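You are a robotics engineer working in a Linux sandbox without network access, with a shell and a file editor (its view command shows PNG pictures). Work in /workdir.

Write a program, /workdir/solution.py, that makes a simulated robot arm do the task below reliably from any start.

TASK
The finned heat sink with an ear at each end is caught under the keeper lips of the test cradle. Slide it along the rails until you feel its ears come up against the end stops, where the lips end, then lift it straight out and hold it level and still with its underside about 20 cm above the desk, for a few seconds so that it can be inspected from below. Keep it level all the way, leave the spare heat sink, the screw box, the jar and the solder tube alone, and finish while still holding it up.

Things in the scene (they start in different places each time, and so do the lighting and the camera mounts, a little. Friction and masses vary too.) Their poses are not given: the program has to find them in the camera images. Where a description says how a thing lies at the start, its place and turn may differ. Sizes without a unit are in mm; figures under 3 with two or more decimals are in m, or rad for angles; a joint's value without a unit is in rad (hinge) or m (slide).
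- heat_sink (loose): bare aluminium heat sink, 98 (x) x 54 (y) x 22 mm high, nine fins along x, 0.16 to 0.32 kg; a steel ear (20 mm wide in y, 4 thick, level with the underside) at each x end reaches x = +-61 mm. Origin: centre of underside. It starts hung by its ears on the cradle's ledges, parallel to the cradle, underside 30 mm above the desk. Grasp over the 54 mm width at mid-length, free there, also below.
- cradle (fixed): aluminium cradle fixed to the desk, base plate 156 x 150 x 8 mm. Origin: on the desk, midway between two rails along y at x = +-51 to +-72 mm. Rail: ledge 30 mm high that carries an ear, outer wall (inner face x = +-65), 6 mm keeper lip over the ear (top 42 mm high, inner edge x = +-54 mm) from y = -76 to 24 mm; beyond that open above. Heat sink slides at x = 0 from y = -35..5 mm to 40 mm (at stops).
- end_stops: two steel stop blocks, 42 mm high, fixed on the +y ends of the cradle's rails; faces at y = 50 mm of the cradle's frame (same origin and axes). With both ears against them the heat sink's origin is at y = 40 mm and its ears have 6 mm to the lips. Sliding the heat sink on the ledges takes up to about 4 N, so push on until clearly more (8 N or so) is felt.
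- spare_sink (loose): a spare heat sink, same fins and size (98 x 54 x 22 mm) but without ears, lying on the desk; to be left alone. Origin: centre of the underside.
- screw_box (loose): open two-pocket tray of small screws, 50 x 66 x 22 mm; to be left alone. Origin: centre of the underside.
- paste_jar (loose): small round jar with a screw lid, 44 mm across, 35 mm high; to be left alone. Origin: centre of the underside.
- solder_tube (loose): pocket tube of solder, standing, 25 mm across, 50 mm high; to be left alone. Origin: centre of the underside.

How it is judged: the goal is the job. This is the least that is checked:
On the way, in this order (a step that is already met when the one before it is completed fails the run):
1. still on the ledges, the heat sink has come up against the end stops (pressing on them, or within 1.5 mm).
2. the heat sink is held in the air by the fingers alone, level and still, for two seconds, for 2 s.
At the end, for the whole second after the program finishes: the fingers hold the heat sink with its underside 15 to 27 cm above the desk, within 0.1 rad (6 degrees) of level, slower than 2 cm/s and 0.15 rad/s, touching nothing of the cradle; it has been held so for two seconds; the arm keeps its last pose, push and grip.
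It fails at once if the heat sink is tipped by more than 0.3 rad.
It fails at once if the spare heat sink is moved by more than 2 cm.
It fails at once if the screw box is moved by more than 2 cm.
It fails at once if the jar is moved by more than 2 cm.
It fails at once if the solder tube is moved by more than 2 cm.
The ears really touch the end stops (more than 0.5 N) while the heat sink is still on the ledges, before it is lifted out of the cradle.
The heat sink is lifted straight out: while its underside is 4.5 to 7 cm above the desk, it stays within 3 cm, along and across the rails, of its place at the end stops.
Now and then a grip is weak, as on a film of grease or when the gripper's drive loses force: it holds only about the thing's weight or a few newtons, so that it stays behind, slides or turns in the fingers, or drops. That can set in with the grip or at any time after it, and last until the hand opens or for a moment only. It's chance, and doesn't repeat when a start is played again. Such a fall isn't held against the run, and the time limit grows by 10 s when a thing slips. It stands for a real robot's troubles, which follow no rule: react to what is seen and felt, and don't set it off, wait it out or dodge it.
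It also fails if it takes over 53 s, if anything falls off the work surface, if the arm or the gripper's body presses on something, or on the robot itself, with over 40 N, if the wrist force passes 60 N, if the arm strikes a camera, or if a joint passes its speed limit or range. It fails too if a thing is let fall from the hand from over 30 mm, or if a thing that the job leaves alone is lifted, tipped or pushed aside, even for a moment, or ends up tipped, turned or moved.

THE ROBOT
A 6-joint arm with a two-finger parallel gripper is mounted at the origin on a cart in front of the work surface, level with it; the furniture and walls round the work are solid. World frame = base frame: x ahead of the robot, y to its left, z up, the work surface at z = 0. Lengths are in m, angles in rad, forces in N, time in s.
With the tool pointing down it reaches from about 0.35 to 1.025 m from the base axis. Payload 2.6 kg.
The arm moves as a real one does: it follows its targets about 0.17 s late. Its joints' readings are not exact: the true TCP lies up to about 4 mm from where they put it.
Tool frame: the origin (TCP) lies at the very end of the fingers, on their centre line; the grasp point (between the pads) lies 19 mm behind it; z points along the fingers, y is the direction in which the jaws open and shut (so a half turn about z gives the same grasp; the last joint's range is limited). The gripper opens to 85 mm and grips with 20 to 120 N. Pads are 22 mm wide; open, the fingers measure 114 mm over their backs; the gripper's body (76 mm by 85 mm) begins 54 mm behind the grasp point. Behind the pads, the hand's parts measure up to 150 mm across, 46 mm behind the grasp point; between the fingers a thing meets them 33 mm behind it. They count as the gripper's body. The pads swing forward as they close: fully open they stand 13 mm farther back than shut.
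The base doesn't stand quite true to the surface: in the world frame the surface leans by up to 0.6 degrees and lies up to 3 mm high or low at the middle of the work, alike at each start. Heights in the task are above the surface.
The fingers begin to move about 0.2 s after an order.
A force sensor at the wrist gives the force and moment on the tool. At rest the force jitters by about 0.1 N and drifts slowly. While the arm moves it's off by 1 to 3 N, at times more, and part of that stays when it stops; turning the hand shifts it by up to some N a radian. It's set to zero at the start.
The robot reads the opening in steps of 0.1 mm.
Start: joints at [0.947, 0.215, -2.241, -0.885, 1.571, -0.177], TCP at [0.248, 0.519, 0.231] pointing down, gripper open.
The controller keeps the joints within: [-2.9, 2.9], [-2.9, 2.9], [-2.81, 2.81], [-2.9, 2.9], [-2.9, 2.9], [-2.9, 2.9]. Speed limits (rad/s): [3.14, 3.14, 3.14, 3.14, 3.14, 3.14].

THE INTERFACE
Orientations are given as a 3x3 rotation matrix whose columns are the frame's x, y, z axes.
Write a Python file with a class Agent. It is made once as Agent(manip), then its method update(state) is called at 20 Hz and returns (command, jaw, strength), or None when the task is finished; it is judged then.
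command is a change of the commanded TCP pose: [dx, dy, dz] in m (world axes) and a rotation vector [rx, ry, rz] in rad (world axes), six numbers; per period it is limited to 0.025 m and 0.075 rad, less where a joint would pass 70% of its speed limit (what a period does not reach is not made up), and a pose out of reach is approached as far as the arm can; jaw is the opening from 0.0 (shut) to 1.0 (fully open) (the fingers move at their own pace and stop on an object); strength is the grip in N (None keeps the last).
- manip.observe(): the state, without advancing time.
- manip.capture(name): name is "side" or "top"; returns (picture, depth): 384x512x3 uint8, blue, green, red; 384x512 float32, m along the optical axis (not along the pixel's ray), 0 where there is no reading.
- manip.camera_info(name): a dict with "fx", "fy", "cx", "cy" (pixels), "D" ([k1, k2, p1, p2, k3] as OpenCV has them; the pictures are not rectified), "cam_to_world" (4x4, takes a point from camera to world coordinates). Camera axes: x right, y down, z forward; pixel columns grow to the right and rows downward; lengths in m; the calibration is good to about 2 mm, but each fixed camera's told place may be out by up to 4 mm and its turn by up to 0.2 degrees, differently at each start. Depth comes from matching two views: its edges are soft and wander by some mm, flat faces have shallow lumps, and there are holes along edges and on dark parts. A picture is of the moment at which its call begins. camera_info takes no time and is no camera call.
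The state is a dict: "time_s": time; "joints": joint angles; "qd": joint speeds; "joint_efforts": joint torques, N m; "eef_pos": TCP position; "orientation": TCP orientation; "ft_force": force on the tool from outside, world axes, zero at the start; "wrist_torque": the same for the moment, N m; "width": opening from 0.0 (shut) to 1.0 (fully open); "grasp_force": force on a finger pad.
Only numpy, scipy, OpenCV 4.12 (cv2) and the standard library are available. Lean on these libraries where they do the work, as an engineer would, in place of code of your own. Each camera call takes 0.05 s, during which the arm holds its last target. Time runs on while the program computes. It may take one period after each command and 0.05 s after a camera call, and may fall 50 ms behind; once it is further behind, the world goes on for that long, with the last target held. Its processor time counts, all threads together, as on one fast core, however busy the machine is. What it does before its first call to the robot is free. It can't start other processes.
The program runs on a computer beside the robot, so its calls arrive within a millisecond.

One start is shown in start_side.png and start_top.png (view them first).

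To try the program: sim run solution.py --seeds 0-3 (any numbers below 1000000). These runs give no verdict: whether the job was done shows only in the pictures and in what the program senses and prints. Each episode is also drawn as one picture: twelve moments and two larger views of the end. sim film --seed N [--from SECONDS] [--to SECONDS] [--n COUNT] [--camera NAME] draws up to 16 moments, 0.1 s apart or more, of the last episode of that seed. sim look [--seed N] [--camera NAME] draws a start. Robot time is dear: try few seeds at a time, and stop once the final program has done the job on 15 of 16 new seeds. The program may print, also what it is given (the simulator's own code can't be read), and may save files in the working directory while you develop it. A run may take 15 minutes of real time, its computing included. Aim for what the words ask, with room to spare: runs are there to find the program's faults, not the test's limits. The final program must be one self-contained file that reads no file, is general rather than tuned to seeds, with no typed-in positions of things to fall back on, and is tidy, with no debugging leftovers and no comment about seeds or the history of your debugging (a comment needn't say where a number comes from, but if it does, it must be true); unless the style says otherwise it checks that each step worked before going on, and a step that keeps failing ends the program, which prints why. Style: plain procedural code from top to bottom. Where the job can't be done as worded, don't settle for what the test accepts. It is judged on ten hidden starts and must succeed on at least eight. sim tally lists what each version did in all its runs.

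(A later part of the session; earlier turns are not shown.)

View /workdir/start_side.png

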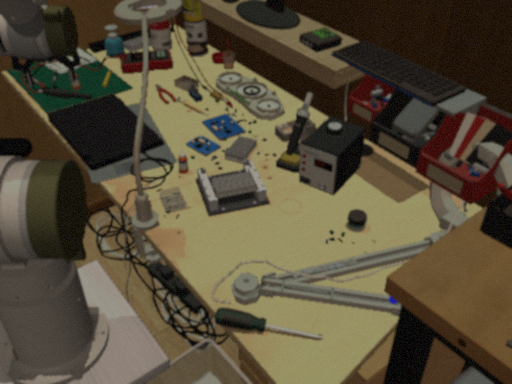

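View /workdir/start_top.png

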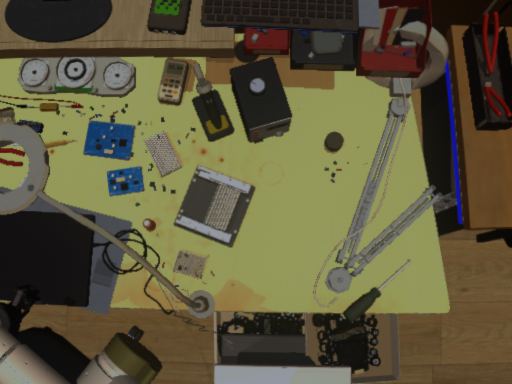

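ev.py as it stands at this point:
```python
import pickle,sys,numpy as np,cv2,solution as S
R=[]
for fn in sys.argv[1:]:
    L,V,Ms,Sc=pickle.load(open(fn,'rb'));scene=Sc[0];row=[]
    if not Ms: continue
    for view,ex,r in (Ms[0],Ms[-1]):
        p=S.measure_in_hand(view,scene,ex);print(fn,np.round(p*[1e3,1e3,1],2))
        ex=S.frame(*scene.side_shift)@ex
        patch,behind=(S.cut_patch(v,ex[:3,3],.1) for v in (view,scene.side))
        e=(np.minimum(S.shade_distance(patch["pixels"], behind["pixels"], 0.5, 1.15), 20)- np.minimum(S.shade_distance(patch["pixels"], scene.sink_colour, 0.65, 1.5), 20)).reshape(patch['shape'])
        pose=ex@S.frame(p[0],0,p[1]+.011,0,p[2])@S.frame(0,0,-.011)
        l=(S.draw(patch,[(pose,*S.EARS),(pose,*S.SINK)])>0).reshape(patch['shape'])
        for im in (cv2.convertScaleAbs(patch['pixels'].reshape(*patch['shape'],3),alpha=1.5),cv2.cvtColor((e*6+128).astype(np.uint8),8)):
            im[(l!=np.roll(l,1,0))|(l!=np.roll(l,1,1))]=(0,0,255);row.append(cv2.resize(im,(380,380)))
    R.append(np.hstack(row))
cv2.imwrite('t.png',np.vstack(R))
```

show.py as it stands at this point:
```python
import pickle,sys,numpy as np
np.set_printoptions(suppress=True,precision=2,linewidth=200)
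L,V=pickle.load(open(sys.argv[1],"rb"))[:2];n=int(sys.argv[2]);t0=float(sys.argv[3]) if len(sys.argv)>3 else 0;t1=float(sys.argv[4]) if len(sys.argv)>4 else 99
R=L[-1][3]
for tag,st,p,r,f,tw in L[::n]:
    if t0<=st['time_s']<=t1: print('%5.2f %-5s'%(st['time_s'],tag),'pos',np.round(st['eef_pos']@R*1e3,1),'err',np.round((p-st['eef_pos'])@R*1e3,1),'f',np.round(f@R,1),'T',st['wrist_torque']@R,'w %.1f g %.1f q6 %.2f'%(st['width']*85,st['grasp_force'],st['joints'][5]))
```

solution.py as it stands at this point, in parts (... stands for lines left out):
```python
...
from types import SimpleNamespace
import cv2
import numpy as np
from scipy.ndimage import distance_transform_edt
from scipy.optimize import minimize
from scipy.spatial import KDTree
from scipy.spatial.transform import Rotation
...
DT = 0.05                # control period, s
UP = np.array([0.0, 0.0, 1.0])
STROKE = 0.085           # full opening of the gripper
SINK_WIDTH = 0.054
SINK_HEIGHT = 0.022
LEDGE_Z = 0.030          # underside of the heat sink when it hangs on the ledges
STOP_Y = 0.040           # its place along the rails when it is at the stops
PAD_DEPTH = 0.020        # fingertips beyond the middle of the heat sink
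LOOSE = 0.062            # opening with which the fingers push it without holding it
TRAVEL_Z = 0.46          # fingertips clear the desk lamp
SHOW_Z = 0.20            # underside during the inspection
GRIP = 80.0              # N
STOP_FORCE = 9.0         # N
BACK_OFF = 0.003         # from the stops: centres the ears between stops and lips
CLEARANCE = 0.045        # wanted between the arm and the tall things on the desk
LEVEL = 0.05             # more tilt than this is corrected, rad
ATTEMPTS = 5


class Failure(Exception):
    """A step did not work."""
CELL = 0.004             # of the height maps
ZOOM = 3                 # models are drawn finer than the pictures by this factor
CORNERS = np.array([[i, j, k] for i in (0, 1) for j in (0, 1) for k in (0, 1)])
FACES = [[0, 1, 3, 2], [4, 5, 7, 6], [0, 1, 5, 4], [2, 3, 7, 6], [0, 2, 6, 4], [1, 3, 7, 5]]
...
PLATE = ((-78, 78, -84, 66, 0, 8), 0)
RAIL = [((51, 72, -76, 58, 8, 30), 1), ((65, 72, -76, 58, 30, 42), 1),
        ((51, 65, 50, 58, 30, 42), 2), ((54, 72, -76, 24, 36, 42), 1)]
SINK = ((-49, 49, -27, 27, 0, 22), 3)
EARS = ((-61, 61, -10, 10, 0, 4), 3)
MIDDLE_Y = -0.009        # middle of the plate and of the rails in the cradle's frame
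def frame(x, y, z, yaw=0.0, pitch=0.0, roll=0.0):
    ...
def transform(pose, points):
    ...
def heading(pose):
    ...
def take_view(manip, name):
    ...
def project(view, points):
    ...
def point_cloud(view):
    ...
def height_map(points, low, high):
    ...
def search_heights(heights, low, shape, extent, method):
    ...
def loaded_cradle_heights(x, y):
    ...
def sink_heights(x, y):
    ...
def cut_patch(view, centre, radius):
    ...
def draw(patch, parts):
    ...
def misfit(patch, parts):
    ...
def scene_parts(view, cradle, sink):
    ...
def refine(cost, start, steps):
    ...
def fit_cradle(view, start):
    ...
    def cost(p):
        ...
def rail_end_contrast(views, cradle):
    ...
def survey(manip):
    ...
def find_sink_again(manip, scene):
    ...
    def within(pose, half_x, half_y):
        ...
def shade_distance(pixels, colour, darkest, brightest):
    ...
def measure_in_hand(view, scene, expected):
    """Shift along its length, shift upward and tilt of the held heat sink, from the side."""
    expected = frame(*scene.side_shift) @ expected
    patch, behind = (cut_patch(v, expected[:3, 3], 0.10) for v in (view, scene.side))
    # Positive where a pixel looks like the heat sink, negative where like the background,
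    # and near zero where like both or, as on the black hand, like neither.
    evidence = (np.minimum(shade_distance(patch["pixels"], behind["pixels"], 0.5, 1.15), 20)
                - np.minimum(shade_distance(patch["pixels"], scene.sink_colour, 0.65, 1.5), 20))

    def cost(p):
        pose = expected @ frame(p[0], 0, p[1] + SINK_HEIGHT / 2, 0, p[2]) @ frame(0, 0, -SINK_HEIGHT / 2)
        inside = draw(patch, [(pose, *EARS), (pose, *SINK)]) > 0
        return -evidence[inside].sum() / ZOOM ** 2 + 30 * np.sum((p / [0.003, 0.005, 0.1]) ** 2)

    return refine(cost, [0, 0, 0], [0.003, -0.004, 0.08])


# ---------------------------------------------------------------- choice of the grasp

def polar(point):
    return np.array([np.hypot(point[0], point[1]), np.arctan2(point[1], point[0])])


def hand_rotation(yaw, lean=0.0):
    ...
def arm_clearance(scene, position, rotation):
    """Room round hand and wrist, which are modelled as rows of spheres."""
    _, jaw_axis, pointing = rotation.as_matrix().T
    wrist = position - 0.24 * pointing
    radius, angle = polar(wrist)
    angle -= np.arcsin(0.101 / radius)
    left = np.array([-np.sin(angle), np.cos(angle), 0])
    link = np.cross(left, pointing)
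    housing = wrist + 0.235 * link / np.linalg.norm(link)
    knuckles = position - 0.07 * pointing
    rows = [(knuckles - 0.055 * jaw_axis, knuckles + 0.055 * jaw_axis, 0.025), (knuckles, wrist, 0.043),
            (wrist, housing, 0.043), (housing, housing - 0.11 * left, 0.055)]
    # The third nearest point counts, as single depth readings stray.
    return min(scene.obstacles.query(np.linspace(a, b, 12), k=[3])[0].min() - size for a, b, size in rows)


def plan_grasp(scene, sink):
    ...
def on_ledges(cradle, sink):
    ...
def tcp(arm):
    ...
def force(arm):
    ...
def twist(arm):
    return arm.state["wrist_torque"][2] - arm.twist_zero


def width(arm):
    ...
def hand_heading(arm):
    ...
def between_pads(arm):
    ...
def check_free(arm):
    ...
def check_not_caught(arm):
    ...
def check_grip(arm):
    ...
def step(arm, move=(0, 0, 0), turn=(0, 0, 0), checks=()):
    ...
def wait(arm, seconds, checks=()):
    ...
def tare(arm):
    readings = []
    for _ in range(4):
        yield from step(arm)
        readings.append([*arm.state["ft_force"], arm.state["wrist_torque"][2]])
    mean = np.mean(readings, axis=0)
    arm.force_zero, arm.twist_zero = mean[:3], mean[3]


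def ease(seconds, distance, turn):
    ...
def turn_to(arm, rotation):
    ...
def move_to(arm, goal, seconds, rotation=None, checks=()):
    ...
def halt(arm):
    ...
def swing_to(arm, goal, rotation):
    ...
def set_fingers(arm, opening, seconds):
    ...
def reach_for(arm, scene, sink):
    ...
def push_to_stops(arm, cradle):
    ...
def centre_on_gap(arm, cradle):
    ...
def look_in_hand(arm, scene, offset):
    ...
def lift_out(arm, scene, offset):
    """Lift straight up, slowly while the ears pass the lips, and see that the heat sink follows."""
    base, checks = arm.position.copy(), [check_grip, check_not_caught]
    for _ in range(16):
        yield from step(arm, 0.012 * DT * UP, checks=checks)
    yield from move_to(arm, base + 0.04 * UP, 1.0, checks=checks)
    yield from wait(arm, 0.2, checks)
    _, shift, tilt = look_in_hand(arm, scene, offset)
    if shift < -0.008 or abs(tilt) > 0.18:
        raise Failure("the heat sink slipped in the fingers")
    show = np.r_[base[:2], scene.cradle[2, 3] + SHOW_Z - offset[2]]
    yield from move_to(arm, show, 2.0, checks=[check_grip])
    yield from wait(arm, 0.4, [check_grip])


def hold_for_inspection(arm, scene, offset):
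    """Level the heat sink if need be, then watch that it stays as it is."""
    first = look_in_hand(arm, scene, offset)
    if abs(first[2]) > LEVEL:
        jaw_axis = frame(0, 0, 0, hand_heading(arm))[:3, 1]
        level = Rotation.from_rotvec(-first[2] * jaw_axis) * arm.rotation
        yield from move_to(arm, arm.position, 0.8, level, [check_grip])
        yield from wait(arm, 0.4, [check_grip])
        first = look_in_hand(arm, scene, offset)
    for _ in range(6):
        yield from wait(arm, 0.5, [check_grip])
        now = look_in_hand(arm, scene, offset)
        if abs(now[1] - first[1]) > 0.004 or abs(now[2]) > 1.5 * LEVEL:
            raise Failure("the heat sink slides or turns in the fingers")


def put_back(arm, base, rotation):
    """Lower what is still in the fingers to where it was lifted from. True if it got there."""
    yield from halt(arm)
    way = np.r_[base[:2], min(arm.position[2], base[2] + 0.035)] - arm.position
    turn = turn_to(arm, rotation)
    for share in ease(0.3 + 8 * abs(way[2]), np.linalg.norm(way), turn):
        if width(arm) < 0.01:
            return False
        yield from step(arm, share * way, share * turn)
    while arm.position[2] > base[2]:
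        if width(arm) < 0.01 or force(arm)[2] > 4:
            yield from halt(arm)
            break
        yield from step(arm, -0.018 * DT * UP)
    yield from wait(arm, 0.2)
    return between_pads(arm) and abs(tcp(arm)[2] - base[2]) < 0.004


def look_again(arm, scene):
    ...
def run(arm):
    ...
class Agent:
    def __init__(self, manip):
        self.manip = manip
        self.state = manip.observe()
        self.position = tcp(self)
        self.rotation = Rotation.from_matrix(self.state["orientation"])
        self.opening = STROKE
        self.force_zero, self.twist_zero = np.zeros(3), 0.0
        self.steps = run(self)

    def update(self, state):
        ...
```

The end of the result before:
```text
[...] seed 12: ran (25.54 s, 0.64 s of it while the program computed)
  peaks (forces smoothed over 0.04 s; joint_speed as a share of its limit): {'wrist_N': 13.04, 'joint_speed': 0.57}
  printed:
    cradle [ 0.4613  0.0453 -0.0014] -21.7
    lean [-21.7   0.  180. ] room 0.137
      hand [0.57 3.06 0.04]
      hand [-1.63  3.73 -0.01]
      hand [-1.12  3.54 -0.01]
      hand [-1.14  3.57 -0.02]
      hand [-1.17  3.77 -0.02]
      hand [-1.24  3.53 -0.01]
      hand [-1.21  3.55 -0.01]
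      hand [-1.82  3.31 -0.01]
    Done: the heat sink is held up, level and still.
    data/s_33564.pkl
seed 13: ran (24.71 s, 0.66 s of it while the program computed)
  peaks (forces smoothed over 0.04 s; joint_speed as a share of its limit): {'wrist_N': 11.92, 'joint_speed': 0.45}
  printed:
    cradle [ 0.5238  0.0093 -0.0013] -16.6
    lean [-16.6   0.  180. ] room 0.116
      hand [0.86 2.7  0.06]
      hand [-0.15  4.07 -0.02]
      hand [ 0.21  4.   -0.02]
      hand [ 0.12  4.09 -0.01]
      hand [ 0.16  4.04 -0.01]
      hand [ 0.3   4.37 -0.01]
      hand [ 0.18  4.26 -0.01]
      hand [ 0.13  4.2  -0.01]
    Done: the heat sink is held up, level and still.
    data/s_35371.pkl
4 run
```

```bash
cd /workdir; python3 ev.py data/s_35833.pkl data/s_32040.pkl data/s_35935.pkl data/s_35371.pkl
```

View /workdir/t.png

```text
data/s_35833.pkl [0.53 0.01 0.05]
data/s_35833.pkl [-5.22  4.38 -0.05]
data/s_32040.pkl [0.39 1.99 0.1 ]
data/s_32040.pkl [-7.56  3.95 -0.03]
data/s_35935.pkl [-2.    5.01  0.05]
data/s_35935.pkl [-2.05  5.48  0.02]
data/s_35371.pkl [0.86 2.7  0.06]
data/s_35371.pkl [ 0.13  4.2  -0.01]
```

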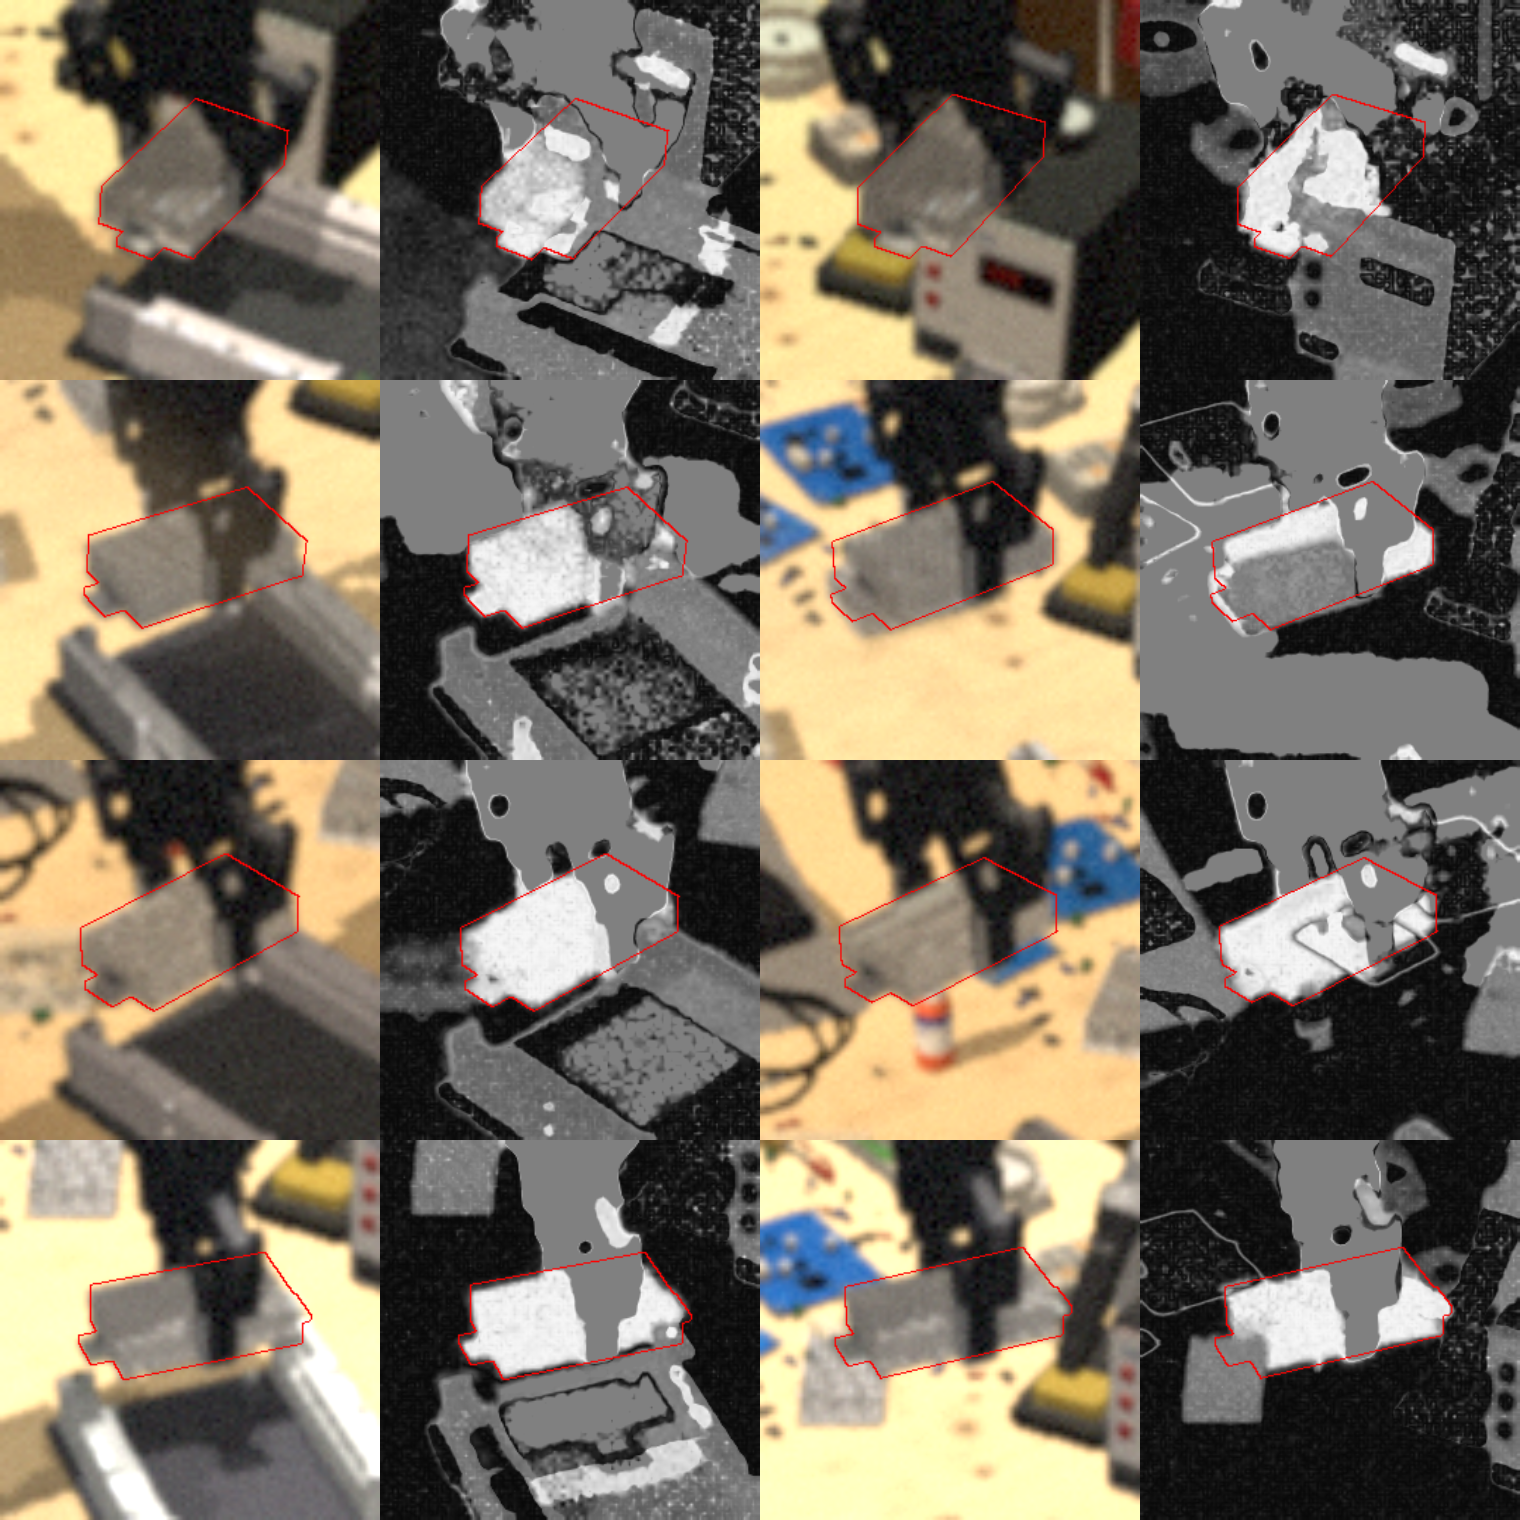

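```bash
cd /workdir; cat > gain.py <<'E'
import pickle,glob,numpy as np,solution as S
np.set_printoptions(suppress=True,linewidth=200,precision=2)
def mk(view,scene,ex):
    ex=S.frame(*scene.side_shift)@ex
    patch,behind=(S.cut_patch(v,ex[:3,3],.1) for v in (view,scene.side))
    px=patch['pixels']
    e=(np.minimum(S.shade_distance(px, behind["pixels"], 0.45, 2.0), 20)- np.minimum(S.shade_distance(px, scene.sink_colour, 0.65, 1.6), 20))
    e[px.sum(1)<0.6*scene.sink_colour.sum()]=0
    def cost(p):
        pose=ex@S.frame(p[0],0,p[1]+.011,0,p[2])@S.frame(0,0,-.011)
        return -e[S.draw(patch,[(pose,*S.EARS),(pose,*S.SINK)])>0].sum()/9+30*(p[0]/.002)**2+30*(p[1]/.005)**2
    return cost
for fn in sorted(glob.glob('data/s_*')):
    L,V,Ms,Sc=pickle.load(open(fn,'rb'))
    for i in (0,1,4):
        view,ex,r=Ms[i];c=mk(view,Sc[0],ex);b=S.refine(c,[0,0,0],[.003,-.004,.08]);g=[]
        for t in (0,.1,-.1,.2,-.2):
            q=S.refine(lambda p:c([*p,t]),[0,0],[.003,-.004]);g.append(c([*q,t])-c(b))
        mv=[c(b+d)-c(b) for d in ([0,.003,0],[0,-.003,0],[0,0,.06],[0,0,-.06])]
        if i==1: b1=b
        print(fn[7:12],i,b*[1e3,1e3,1],'total %d'%c(b),'tilt gains',np.round(g),'move',np.round(mv),'vs first %d'%(c(b1)-c(b)) if i==4 else '')
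E
python3 gain.py
```

```text
32040 0 [0.42 1.38 0.1 ] total -8986 tilt gains [ 330.  -11.  901.  224. 1311.] move [489. 184. 223. 194.] 
32040 1 [-3.13  3.33 -0.03] total -5393 tilt gains [  42.  417.  269.  981. 1287.] move [452. 516. 183. 225.] 
32040 4 [-2.7   2.93 -0.03] total -5445 tilt gains [  36.  431.  216.  997. 1199.] move [329. 591. 118. 255.] vs first 29
33564 0 [1.08 3.58 0.01] total -8044 tilt gains [   9.  210.  365.  919. 1111.] move [305. 180. 135. 161.] 
33564 1 [-1.67  3.71 -0.01] total -7393 tilt gains [  22.  678.  525. 1894. 1772.] move [452. 351. 253. 282.] 
33564 4 [-1.18  3.2  -0.01] total -7480 tilt gains [  31.  721.  504. 1959. 1726.] move [308. 439. 268. 287.] vs first 27
34245 0 [0.09 1.94 0.01] total -10629 tilt gains [   7.  442.  594. 1433. 1586.] move [561. 408. 259. 230.] 
34245 1 [-0.04  3.17  0.02] total -10289 tilt gains [  45.  476. 1022. 1578. 2095.] move [756. 550. 336. 334.] 
34245 4 [0.06 2.74 0.02] total -10350 tilt gains [  34.  471. 1061. 1586. 2148.] move [588. 726. 325. 366.] vs first 10
35371 0 [1.23 1.44 0.09] total -9623 tilt gains [138.   9. 472. 182. 964.] move [340. 124. 152. 139.] 
35371 1 [-0.09  3.94 -0.03] total -9407 tilt gains [   4.  458.  218. 1223. 1071.] move [410. 307. 128. 204.] 
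35371 4 [-0.53  4.25 -0.01] total -9495 tilt gains [   5.  482.  313. 1230. 1155.] move [524. 329. 224. 196.] vs first 29
35833 0 [ 0.75 -0.32  0.03] total -5613 tilt gains [  6.  64.  62. 231. 163.] move [ 98. 152. 108. 110.] 
35833 1 [-0.93  2.09  0.01] total -5153 tilt gains [  6. 122. 103. 542. 255.] move [195. 235. 165. 147.] 
35833 4 [-0.84  0.56  0.04] total -5101 tilt gains [ 14.  81. 128. 491. 275.] move [208. 283. 191. 166.] vs first 11
35935 0 [-1.86  4.22  0.06] total -10710 tilt gains [131.  47. 550. 495. 955.] move [318. 475. 161. 262.] 
35935 1 [-1.68  5.58  0.04] total -11676 tilt gains [  67.  178.  680. 1277. 1689.] move [564. 389. 302. 194.] 
35935 4 [-0.91  5.02  0.02] total -11393 tilt gains [  47.  267.  579. 1369. 1586.] move [445. 606. 225. 210.] vs first 43
```

```bash
cd /workdir; python3 - <<'E'
s=open('solution.py').read()
def rep(a,b):
    global s
    assert s.count(a)==1,a
    s=s.replace(a,b)
a=s.index('    # Positive where a pixel');b=s.index('# ---------------------------------------------------------------- choice')
s=s[:a]+'''    # Positive where a pixel looks like the heat sink, negative where like the background,
    # and zero where it looks like both or is dark enough to be the hand.
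    pixels = patch["pixels"]
    evidence = (np.minimum(shade_distance(pixels, behind["pixels"], 0.45, 2.0), 20)
                - np.minimum(shade_distance(pixels, scene.sink_colour, 0.65, 1.6), 20))
    evidence[pixels.sum(axis=1) < 0.6 * scene.sink_colour.sum()] = 0

    def cost(p):
        pose = expected @ frame(p[0], 0, p[1] + SINK_HEIGHT / 2, 0, p[2]) @ frame(0, 0, -SINK_HEIGHT / 2)
        inside = draw(patch, [(pose, *EARS), (pose, *SINK)]) > 0
        return -evidence[inside].sum() / ZOOM ** 2 + 30 * ((p[0] / 0.002) ** 2 + (p[1] / 0.005) ** 2)

    # Seen end-on, the tilt shows only faintly: it counts only if it fits clearly better than none.
    level = np.r_[refine(lambda p: cost([*p, 0]), [0, 0], [0.003, -0.004]), 0]
    tilted = refine(cost, level, [0.003, -0.004, 0.08])
    return (tilted if cost(tilted) < cost(level) - 120 else level)[1:]


'''+s[b:]
rep('"""Shift along its length, shift upward and tilt of the held heat sink, from the side."""','"""Upward shift and tilt about the jaw axis of the held heat sink, from the side camera."""')
rep("_, shift, tilt = look_in_hand","shift, tilt = look_in_hand")
rep("abs(tilt) > 0.18","abs(tilt) > 0.2")
a=s.index('    first = look_in_hand(arm, scene, offset)\n    if abs');b=s.index('def put_back')
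s=s[:a]+'''    first_shift, tilt = look_in_hand(arm, scene, offset)
    if abs(tilt) > LEVEL:
        print("Levelling by %.2f rad" % tilt)
        jaw_axis = frame(0, 0, 0, hand_heading(arm))[:3, 1]
        level = Rotation.from_rotvec(-tilt * jaw_axis) * arm.rotation
        yield from move_to(arm, arm.position, 0.8, level, [check_grip])
        yield from wait(arm, 0.4, [check_grip])
        first_shift, tilt = look_in_hand(arm, scene, offset)
    for _ in range(6):
        yield from wait(arm, 0.5, [check_grip])
        shift, tilt = look_in_hand(arm, scene, offset)
        if abs(shift - first_shift) > 0.004 or abs(tilt) > 1.5 * LEVEL:
            raise Failure("the heat sink slides or turns in the fingers")


'''+s[b:]
rep('''    return arm.state["wrist_torque"][2] - arm.twist_zero''','''    """The moment about the hand's own axis."""
    return (arm.state["wrist_torque"] - arm.moment_zero) @ arm.rotation.apply(UP)''')
rep('''[*arm.state["ft_force"], arm.state["wrist_torque"][2]]''','''[arm.state["ft_force"], arm.state["wrist_torque"]]''')
rep('''    mean = np.mean(readings, axis=0)
    arm.force_zero, arm.twist_zero = mean[:3], mean[3]''','''    arm.force_zero, arm.moment_zero = np.mean(readings, axis=0)''')
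rep("self.force_zero, self.twist_zero = np.zeros(3), 0.0","self.force_zero, self.moment_zero = np.zeros((2, 3))")
rep("CLEARANCE = 0.045 ","CLEARANCE = 0.03  ")
rep("(wrist, housing, 0.043), (housing, housing - 0.11 * left, 0.055)","(wrist, housing, 0.058), (housing, housing - 0.11 * left, 0.065)")
rep('which are modelled as rows of spheres."""','which are modelled as generous rows of spheres."""')
open('solution.py','w').write(s)
E
sed -i 's/r\*\[1e3,1e3,1\]/r*[1e3,1]/' logger.txt
cat > fault.txt <<'E'
_hold=hold_for_inspection
_n=[0]
def hold_for_inspection(arm,scene,offset):
    _n[0]+=1
    if _n[0]==1:
        ax=frame(0,0,0,hand_heading(arm))[:3,1];r0=arm.rotation
        yield from move_to(arm,arm.position,.6,Rotation.from_rotvec(.12*ax)*r0)
        yield from wait(arm,.4)
        print('tilted by 0.12:');look_in_hand(arm,scene,offset)
        yield from move_to(arm,arm.position,.6,r0)
        yield from wait(arm,.3)
        arm.opening=.058
        yield from wait(arm,.4)
        arm.opening=0
        yield from wait(arm,.5,[check_grip])
    yield from _hold(arm,scene,offset)
E
cat solution.py logger.txt > dev.py;cat solution.py logger.txt fault.txt > devfault.py; rm data/s_*; for s in 109 11; do sim run dev.py --seeds $s | grep -v drawn; done; sim run devfault.py --seeds 14
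```

```text
seed 109: ran (26.39 s, 0.59 s of it while the program computed)
  peaks (forces smoothed over 0.04 s; joint_speed as a share of its limit): {'wrist_N': 11.74, 'joint_speed': 0.36}
  printed:
    cradle [0.5178 0.1852 0.0017] 12.0
    lean [ 12.  16. 180.] room 0.071
      hand [4.3 0. ]
      hand [3.5 0. ]
      hand [3.82 0.  ]
      hand [4.09 0.  ]
      hand [4.02 0.  ]
      hand [3.97 0.  ]
      hand [4.24 0.  ]
      hand [4.14 0.  ]
    Done: the heat sink is held up, level and still.
    data/s_33291.pkl
1 run
seed 11: ran (25.64 s, 0.79 s of it while the program computed)
  peaks (forces smoothed over 0.04 s; joint_speed as a share of its limit): {'wrist_N': 12.94, 'joint_speed': 0.47}
  printed:
    cradle [ 0.5773 -0.0211  0.0018] -32.6
    lean [-32.6 -24.  180. ] room 0.064
      hand [4.38 0.  ]
      hand [2.62 0.  ]
      hand [2.55 0.  ]
      hand [2.52 0.  ]
      hand [2.74 0.  ]
      hand [2.75 0.  ]
      hand [2.72 0.  ]
      hand [2.66 0.  ]
    Done: the heat sink is held up, level and still.
    data/s_33191.pkl
1 run
seed 14: ran (48.17 s, 0.92 s of it while the program computed)
  peaks (forces smoothed over 0.04 s; joint_speed as a share of its limit): {'wrist_N': 16.57, 'joint_speed': 0.38}
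  printed:
    cradle [ 0.4498  0.1576 -0.0019] 25.1
    lean [ 25.1  24.  180. ] room 0.069
      hand [-0.42  0.  ]
    tilted by 0.12:
      hand [-0.09  0.18]
    Attempt 1, at 22.2 s: the grip is weak
    refound [-0.0013  0.0272  0.0295] 4.8 True
    lean [ 29.9  24.  180. ] room 0.038
      hand [-0.37  0.07]
      hand [0.1  0.08]
    Levelling by 0.08 rad
      hand [1.37 0.  ]
      hand [0.83 0.  ]
      hand [0.89 0.  ]
      hand [1.18 0.  ]
      hand [0.44 0.  ]
      hand [1.08 0.  ]
      hand [1.22 0.  ]
    Done: the heat sink is held up, level and still.
    data/s_32994.pkl
seed 14 drawn, picture: /workdir/pics/film_37_14.png
1 run
```

View /workdir/pics/film_37_14.png

```bash
cd /workdir; cat > ev.py <<'E'
import pickle,sys,numpy as np,cv2,solution as S
L,V,Ms,Sc=pickle.load(open(sys.argv[1],'rb'));scene=Sc[0];R=[]
for view,ex,r in Ms[:6]:
    ex=S.frame(*scene.side_shift)@ex;patch=S.cut_patch(view,ex[:3,3],.1);col=[]
    for t in (0,r[1]):
        pose=ex@S.frame(0,0,r[0]+.011,0,t)@S.frame(0,0,-.011)
        l=(S.draw(patch,[(pose,*S.EARS),(pose,*S.SINK)])>0).reshape(patch['shape'])
        im=cv2.convertScaleAbs(patch['pixels'].reshape(*patch['shape'],3),alpha=1.5)
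        im[(l!=np.roll(l,1,0))|(l!=np.roll(l,1,1))]=(0,0,255);col.append(cv2.resize(im,(330,330)))
    R.append(np.vstack(col))
cv2.imwrite('t.png',np.hstack(R))
E
python3 ev.py data/s_32994.pkl; python3 show.py data/s_32994.pkl 4 31 42 | cut -c1-150
```

View /workdir/t.png

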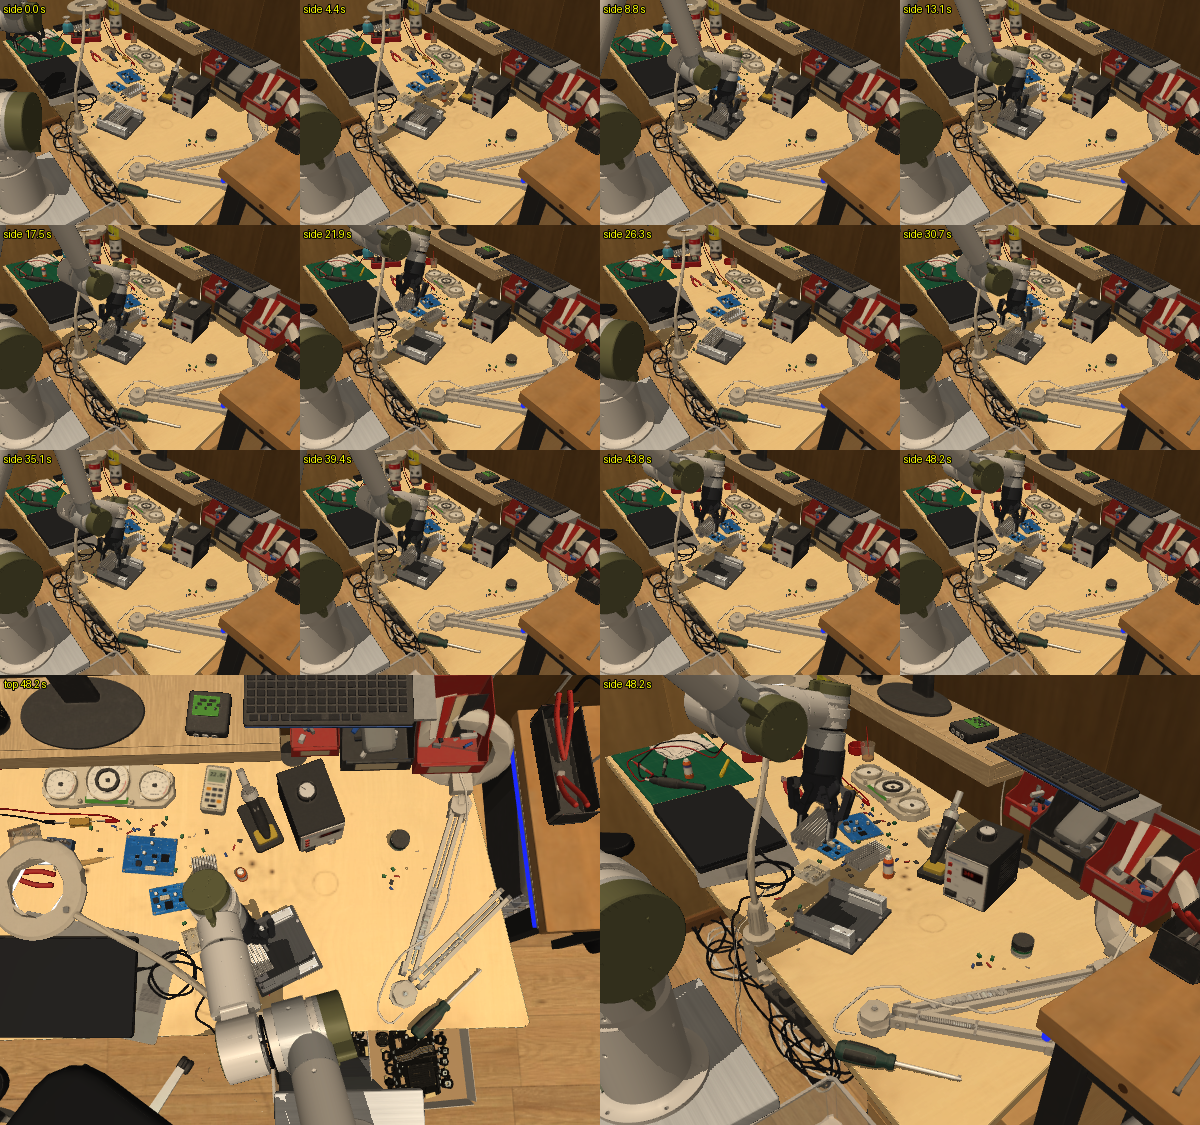

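```text
31.09 reach_fo pos [ 412.7   60.  -218.3] err [ 4.1  0.  12.1] f [-0.3  0.8 -0.3] T [ 0.    0.34 -0.01] w 85.0 g 0.0 q6 -0.27
31.29 reach_fo pos [ 416.7   60.  -206.3] err [ 4.9  0.  14.1] f [ 0.1 -0.3  0.1] T [-0.    0.35  0.  ] w 85.0 g 0.0 q6 -0.27
31.49 reach_fo pos [ 421.4   59.9 -192.4] err [ 4.4  0.1 12.4] f [-0.2 -0.1 -0.4] T [-0.03  0.33  0.01] w 85.0 g 0.0 q6 -0.27
31.69 reach_fo pos [ 425.5   59.9 -180.4] err [2.9 0.1 7.6] f [ 0.3  0.  -0.2] T [-0.01  0.35 -0.01] w 85.0 g 0.0 q6 -0.27
31.89 reach_fo pos [ 428.    59.9 -173.2] err [1.  0.1 2.3] f [ 0.2  0.4 -0.1] T [0.   0.34 0.  ] w 85.0 g 0.0 q6 -0.27
32.09 reach_fo pos [ 428.9   60.  -171.1] err [0.1 0.1 0.2] f [ 0.2  0.  -0. ] T [-0.    0.34  0.01] w 85.0 g 0.0 q6 -0.27
32.29 reach_fo pos [ 429.1   60.  -170.9] err [-0.   0.   0.1] f [ 0.1  0.3 -0.4] T [-0.    0.33  0.  ] w 85.0 g 0.0 q6 -0.27
32.49 push_to_ pos [ 429.    60.  -170.8] err [0. 0. 0.] f [-0.1 -0.   0.1] T [-0.01  0.32  0.01] w 85.0 g 0.0 q6 -0.27
32.69 push_to_ pos [ 429.    60.  -170.7] err [ 0.   0.  -0.1] f [ 0.2 -0.1  0.1] T [-0.02  0.35  0.01] w 85.0 g 0.0 q6 -0.27
32.89 push_to_ pos [ 429.    60.  -170.7] err [ 0.   0.  -0.1] f [ 0.1 -0.   0.3] T [-0.01  0.34  0.01] w 62.2 g 0.0 q6 -0.27
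33.09 push_to_ pos [ 429.    60.  -170.7] err [ 0.2 -1.6 -0.1] f [0.1 0.1 0.3] T [ 0.    0.33 -0.  ] w 62.0 g 0.0 q6 -0.27
33.29 push_to_ pos [ 429.    60.  -170.7] err [ 0.3 -3.7 -0.2] f [0.1 0.1 0.4] T [ 0.01  0.34 -0.02] w 62.0 g 0.0 q6 -0.27
33.49 push_to_ pos [ 429.3   57.8 -170.8] err [ 0.2 -3.4 -0.2] f [0.2 0.1 0.2] T [-0.    0.34  0.  ] w 62.0 g 0.0 q6 -0.26
33.69 push_to_ pos [ 429.7   55.2 -170.9] err [-0.1 -1.9 -0.1] f [-0.2  0.5 -0.5] T [-0.09  0.32 -0.  ] w 62.0 g 0.2 q6 -0.26
33.89 push_to_ pos [ 429.9   53.5 -171. ] err [-0.3 -1.5 -0.1] f [-0.6  1.  -0.2] T [-0.12  0.29 -0.  ] w 62.0 g 0.2 q6 -0.25
34.09 push_to_ pos [ 430.1   52.2 -171. ] err [-0.3 -1.3 -0.1] f [-0.6  0.5 -0.7] T [-0.11  0.3  -0.02] w 62.0 g 0.2 q6 -0.25
34.29 push_to_ pos [ 429.8   50.8 -170.6] err [-0.  -1.1 -0.4] f [-0.   0.5  0. ] T [-0.1   0.34  0.  ] w 62.0 g 0.2 q6 -0.25
34.49 push_to_ pos [ 429.8   49.6 -170.5] err [ 0.2 -1.1 -0.6] f [ 0.5  0.8 -0.7] T [-0.12  0.32  0.01] w 62.0 g 0.2 q6 -0.25
34.69 push_to_ pos [ 429.8   48.3 -170.3] err [ 0.3 -1.  -0.8] f [ 0.2  0.8 -0.4] T [-0.13  0.33  0.01] w 62.0 g 0.2 q6 -0.25
34.89 push_to_ pos [ 429.7   47.3 -170.3] err [ 0.4 -1.2 -0.9] f [-0.2  1.1 -0.9] T [-0.17  0.25  0.01] w 62.0 g 0.4 q6 -0.24
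35.09 push_to_ pos [ 429.8   46.  -170.2] err [ 0.4 -1.1 -1. ] f [-0.6  1.3 -0.5] T [-0.19  0.24  0.02] w 62.0 g 0.5 q6 -0.24
35.29 push_to_ pos [ 429.9   44.7 -170.6] err [ 0.4 -1.  -0.6] f [-0.1  0.8  0.7] T [-0.12  0.3   0.02] w 62.0 g 0.4 q6 -0.24
35.49 push_to_ pos [ 430.    44.  -170.9] err [ 0.4 -1.5 -0.4] f [-1.   3.2  0.3] T [-0.46  0.2   0.01] w 62.0 g 1.3 q6 -0.24
35.69 push_to_ pos [ 429.9   43.9 -171.1] err [ 0.6 -2.5 -0.2] f [-1.8  7.3 -0.1] T [-1.19  0.01  0.03] w 62.0 g 3.4 q6 -0.24
35.89 push_to_ pos [ 429.9   43.8 -171.2] err [ 0.6 -3.  -0.1] f [-2.8 10.3  0.3] T [-1.82 -0.13  0.03] w 62.0 g 5.1 q6 -0.23
36.09 push_to_ pos [ 429.9   43.7 -171.3] err [ 0.7 -3.  -0. ] f [-2.9 11.8 -0.1] T [-2.09 -0.19  0.05] w 62.0 g 5.9 q6 -0.23
36.29 centre_o pos [ 429.9   43.7 -171.3] err [0.1 2.  0.1] f [-2.8 11.7 -0.2] T [-2.09 -0.19  0.03] w 62.0 g 5.9 q6 -0.23
36.49 centre_o pos [ 429.9   43.9 -171.1] err [-0.6  6.8  0. ] f [-0.2  3.7  0.6] T [-0.68  0.25  0.01] w 62.0 g 1.9 q6 -0.24
36.69 centre_o pos [ 429.6   47.4 -170.9] err [-0.3  4.2 -0.2] f [0.7 0.3 0.2] T [0.01 0.32 0.01] w 62.0 g 0.0 q6 -0.25
36.89 centre_o pos [ 428.8   49.8 -170.5] err [ 0.6  0.8 -0.6] f [ 0.3 -0.   0.1] T [-0.02  0.35  0.02] w 62.0 g 0.0 q6 -0.25
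37.09 set_fing pos [ 429.1   50.2 -170.9] err [ 0.2  0.5 -0.2] f [ 0.2 -0.1 -0. ] T [0.04 0.32 0.01] w 62.0 g 0.1 q6 -0.25
37.29 set_fing pos [ 429.6   50.9 -171.9] err [-0.3 -0.3  0.8] f [-6.4  0.7 -6.1] T [-0.04 -0.99 -0.06] w 52.4 g 84.8 q6 -0.25
37.49 set_fing pos [ 429.6   50.9 -171.8] err [-0.3 -0.3  0.7] f [ -8.3  -0.4 -11.3] T [ 0.19 -1.46 -0.05] w 52.4 g 85.3 q6 -0.25
37.69 set_fing pos [ 429.7   50.9 -171.8] err [-0.3 -0.3  0.7] f [ -8.3  -0.4 -11.3] T [ 0.18 -1.42 -0.05] w 52.4 g 85.3 q6 -0.25
37.89 lift_out pos [ 429.6   50.9 -171.9] err [-1.1 -0.3 -1.5] f [-4.4  0.6 -6.8] T [ 0.05 -0.71 -0.08] w 52.4 g 84.9 q6 -0.25
38.09 lift_out pos [ 429.1   50.8 -173.2] err [-1.4 -0.1 -2.4] f [0.5 0.1 2.9] T [-0.02  0.32 -0.  ] w 52.4 g 83.9 q6 -0.25
38.29 lift_out pos [ 428.    50.7 -175.5] err [-1.   0.  -2.4] f [0.5 0.4 2.6] T [ 0.01  0.52 -0.  ] w 52.4 g 84.0 q6 -0.25
38.49 lift_out pos [ 426.8   50.5 -177.6] err [-0.6  0.2 -2.6] f [1.3 0.  2.4] T [ 0.    0.54 -0.  ] w 52.4 g 84.0 q6 -0.25
38.69 lift_out pos [ 425.9   50.5 -179.5] err [-0.3  0.2 -2.3] f [1.1 0.1 2.3] T [-0.01  0.54 -0.  ] w 52.4 g 84.0 q6 -0.25
38.89 lift_out pos [ 424.6   50.3 -181.2] err [-1.6  0.4 -8.1] f [1.1 0.  2.5] T [-0.03  0.54  0.  ] w 52.4 g 84.0 q6 -0.25
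39.09 lift_out pos [ 421.5   50.1 -187.9] err [ -2.1   0.6 -11.9] f [1.  0.8 3. ] T [-0.    0.53  0.  ] w 52.4 g 84.0 q6 -0.25
39.29 lift_out pos [ 419.    50.5 -199. ] err [-2.3  0.2 -8.3] f [0.7 0.3 2.3] T [-0.    0.52  0.01] w 52.4 g 84.0 q6 -0.25
39.49 lift_out pos [ 416.9   50.6 -206.6] err [-0.7  0.1 -2.3] f [1.4 0.2 2.3] T [-0.01  0.5   0.01] w 52.4 g 84.0 q6 -0.25
39.69 lift_out pos [ 416.1   50.6 -208.4] err [ 0.1  0.1 -0.4] f [1.4 0.6 2.6] T [-0.01  0.52  0.03] w 52.4 g 84.0 q6 -0.25
39.94 lift_out pos [ 416.1   50.6 -208.6] err [-0.2  0.1 -1.4] f [1.4 0.5 2.8] T [-0.    0.53  0.02] w 52.4 g 84.0 q6 -0.25
40.14 lift_out pos [ 415.5   50.5 -209.7] err [-1.8  0.1 -6.3] f [1.  0.6 3. ] T [-0.    0.53  0.  ] w 52.4 g 84.0 q6 -0.25
40.34 lift_out pos [ 413.4   50.5 -215.8] err [ -4.2   0.1 -13.2] f [ 0.9 -0.   2.9] T [-0.01  0.53 -0.  ] w 52.4 g 84.0 q6 -0.25
40.54 lift_out pos [ 409.1   50.6 -228.7] err [ -6.5   0.1 -19.4] f [ 0.8 -0.6  2.9] T [-0.    0.53 -0.01] w 52.4 g 84.0 q6 -0.25
40.74 lift_out pos [ 402.6   50.6 -247.4] err [ -7.9   0.1 -23.1] f [1.9 0.7 2.9] T [-0.01  0.54  0.01] w 52.4 g 84.0 q6 -0.25
40.94 lift_out pos [ 394.8   50.6 -269.6] err [ -7.9   0.1 -23.5] f [ 1.3 -0.1  2.2] T [-0.01  0.52  0.01] w 52.4 g 84.0 q6 -0.25
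41.14 lift_out pos [ 387.    50.6 -292. ] err [ -6.7   0.1 -20.1] f [ 1.3 -0.3  2.6] T [0.   0.52 0.01] w 52.4 g 84.0 q6 -0.25
41.34 lift_out pos [ 380.2   50.5 -311.2] err [ -4.4   0.2 -13.8] f [ 1.4 -0.2  2.7] T [0.01 0.51 0.  ] w 52.4 g 84.0 q6 -0.25
41.54 lift_out pos [ 375.9   50.6 -324.2] err [-2.2  0.1 -6.9] f [1.  0.  2.6] T [-0.01  0.52  0.01] w 52.4 g 84.0 q6 -0.25
41.74 lift_out pos [ 373.8   50.6 -330.3] err [-0.5  0.1 -1.9] f [0.7 0.  2.3] T [-0.01  0.53  0.  ] w 52.4 g 84.0 q6 -0.25
41.94 lift_out pos [ 373.2   50.5 -331.6] err [ 0.1  0.1 -0.6] f [1.  0.2 2.5] T [ 0.01  0.53 -0.01] w 52.4 g 84.0 q6 -0.25
```

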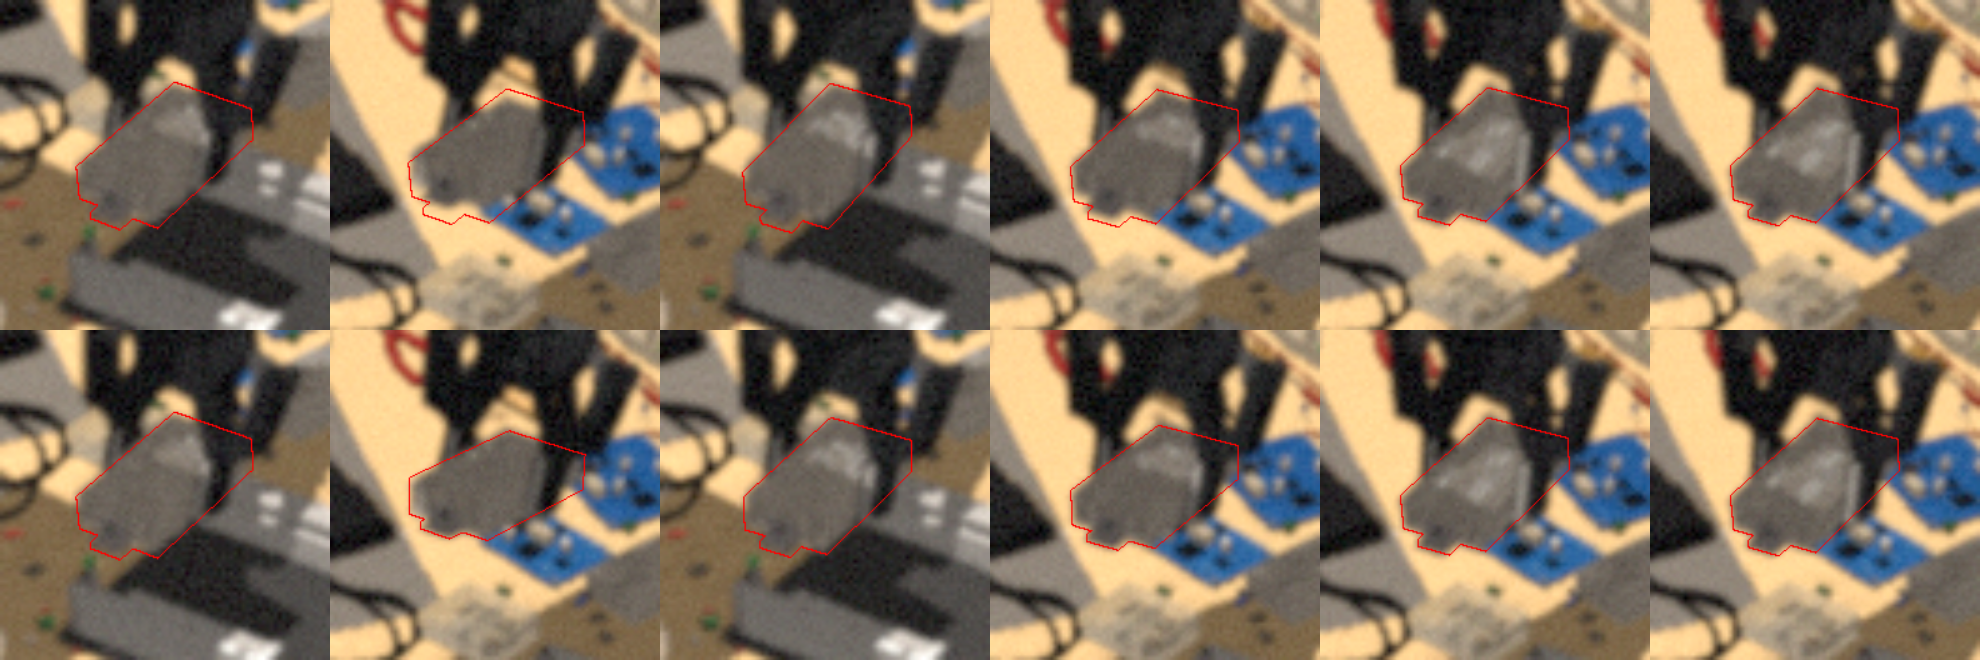

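```bash
cd /workdir; cat > gain.py <<'E'
import pickle,glob,numpy as np,solution as S
np.set_printoptions(suppress=True,linewidth=200,precision=2)
def mk(view,scene,ex,mode):
    ex=S.frame(*scene.side_shift)@ex
    patch,behind=(S.cut_patch(v,ex[:3,3],.1) for v in (view,scene.side))
    px=patch['pixels']
    a=S.shade_distance(px, behind["pixels"], 0.45, 2.0);b=S.shade_distance(px, scene.sink_colour, 0.65, 1.6)
    e=np.minimum(a,20)-np.minimum(b,20) if mode<2 else 25*(a-b)/(a+b+8)
    e[px.sum(1)<0.6*scene.sink_colour.sum()]=0
    def cost(p):
        pose=ex@S.frame(p[0],p[1]*(mode>0),p[2]+.011,0,p[3])@S.frame(0,0,-.011)
        return -e[S.draw(patch,[(pose,*S.EARS),(pose,*S.SINK)])>0].sum()/9+30*(p[0]/.003)**2+30*(p[1]/.003)**2+30*(p[2]/.005)**2
    return cost
for fn in sorted(glob.glob('data/s_*')):
    L,V,Ms,Sc=pickle.load(open(fn,'rb'))
    for i in (0,1,3,5):
        view,ex,r=Ms[i];o=''
        for mode in range(3):
            c=mk(view,Sc[0],ex,mode);q=np.r_[S.refine(lambda p:c([*p,0]),[0,0,0],[.003,.003,-.004]),0];b=S.refine(c,q,[.003,.003,-.004,.08])
            o+=' | %s %d'%(b*[1e3,1e3,1e3,1],c(q)-c(b))
        print(fn[7:12],i,o)
E
python3 gain.py
```

```text
32994 0  | [ 0.91 -0.13 -1.09  0.05] 75 | [ 0.59 -0.3  -1.16  0.06] 86 | [ 0.41  0.31 -0.64  0.05] 62
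32994 1  | [ 1.97 -0.02  0.04  0.18] 1357 | [ 0.57 -1.72  1.51  0.18] 1325 | [ 0.88 -1.36  1.23  0.18] 1323
32994 3  | [ 2.77 -1.08 -0.45  0.09] 472 | [ 1.8  -1.16  0.65  0.09] 500 | [ 1.45 -1.03  0.58  0.1 ] 443
32994 5  | [2.52 0.18 0.54 0.01] 11 | [ 2.57 -0.02  0.5   0.01] 24 | [ 2.18 -0.15  0.8   0.  ] 2
33191 0  | [2.49 0.34 4.34 0.  ] 0 | [2.59 1.54 3.21 0.  ] 4 | [2.67 2.04 2.85 0.  ] 0
33191 1  | [ 2.04 -0.31  2.78  0.02] 51 | [2.59 2.51 1.18 0.01] 21 | [2.34 2.34 1.71 0.01] 16
33191 3  | [1.94 0.81 2.67 0.01] 16 | [2.23 1.03 2.32 0.01] 22 | [2.37 1.51 1.91 0.01] 11
33191 5  | [ 2.08 -0.53  2.97  0.01] 38 | [2.57 2.13 1.26 0.02] 20 | [2.45 1.62 1.1  0.02] 19
33291 0  | [2.58 0.45 4.4  0.01] 8 | [2.78 0.12 4.17 0.02] 8 | [ 2.37 -0.14  4.42  0.  ] 1
33291 1  | [1.47 0.65 3.09 0.03] 48 | [2.23 0.69 2.58 0.03] 27 | [2.07 1.82 1.79 0.02] 25
33291 3  | [1.51 0.45 3.35 0.02] 24 | [2.12 0.94 3.48 0.  ] 0 | [2.76 2.35 1.95 0.03] 47
33291 5  | [0.34 0.5  3.59 0.03] 22 | [2.28 1.21 1.82 0.04] 31 | [2.31 1.96 1.84 0.03] 52
```

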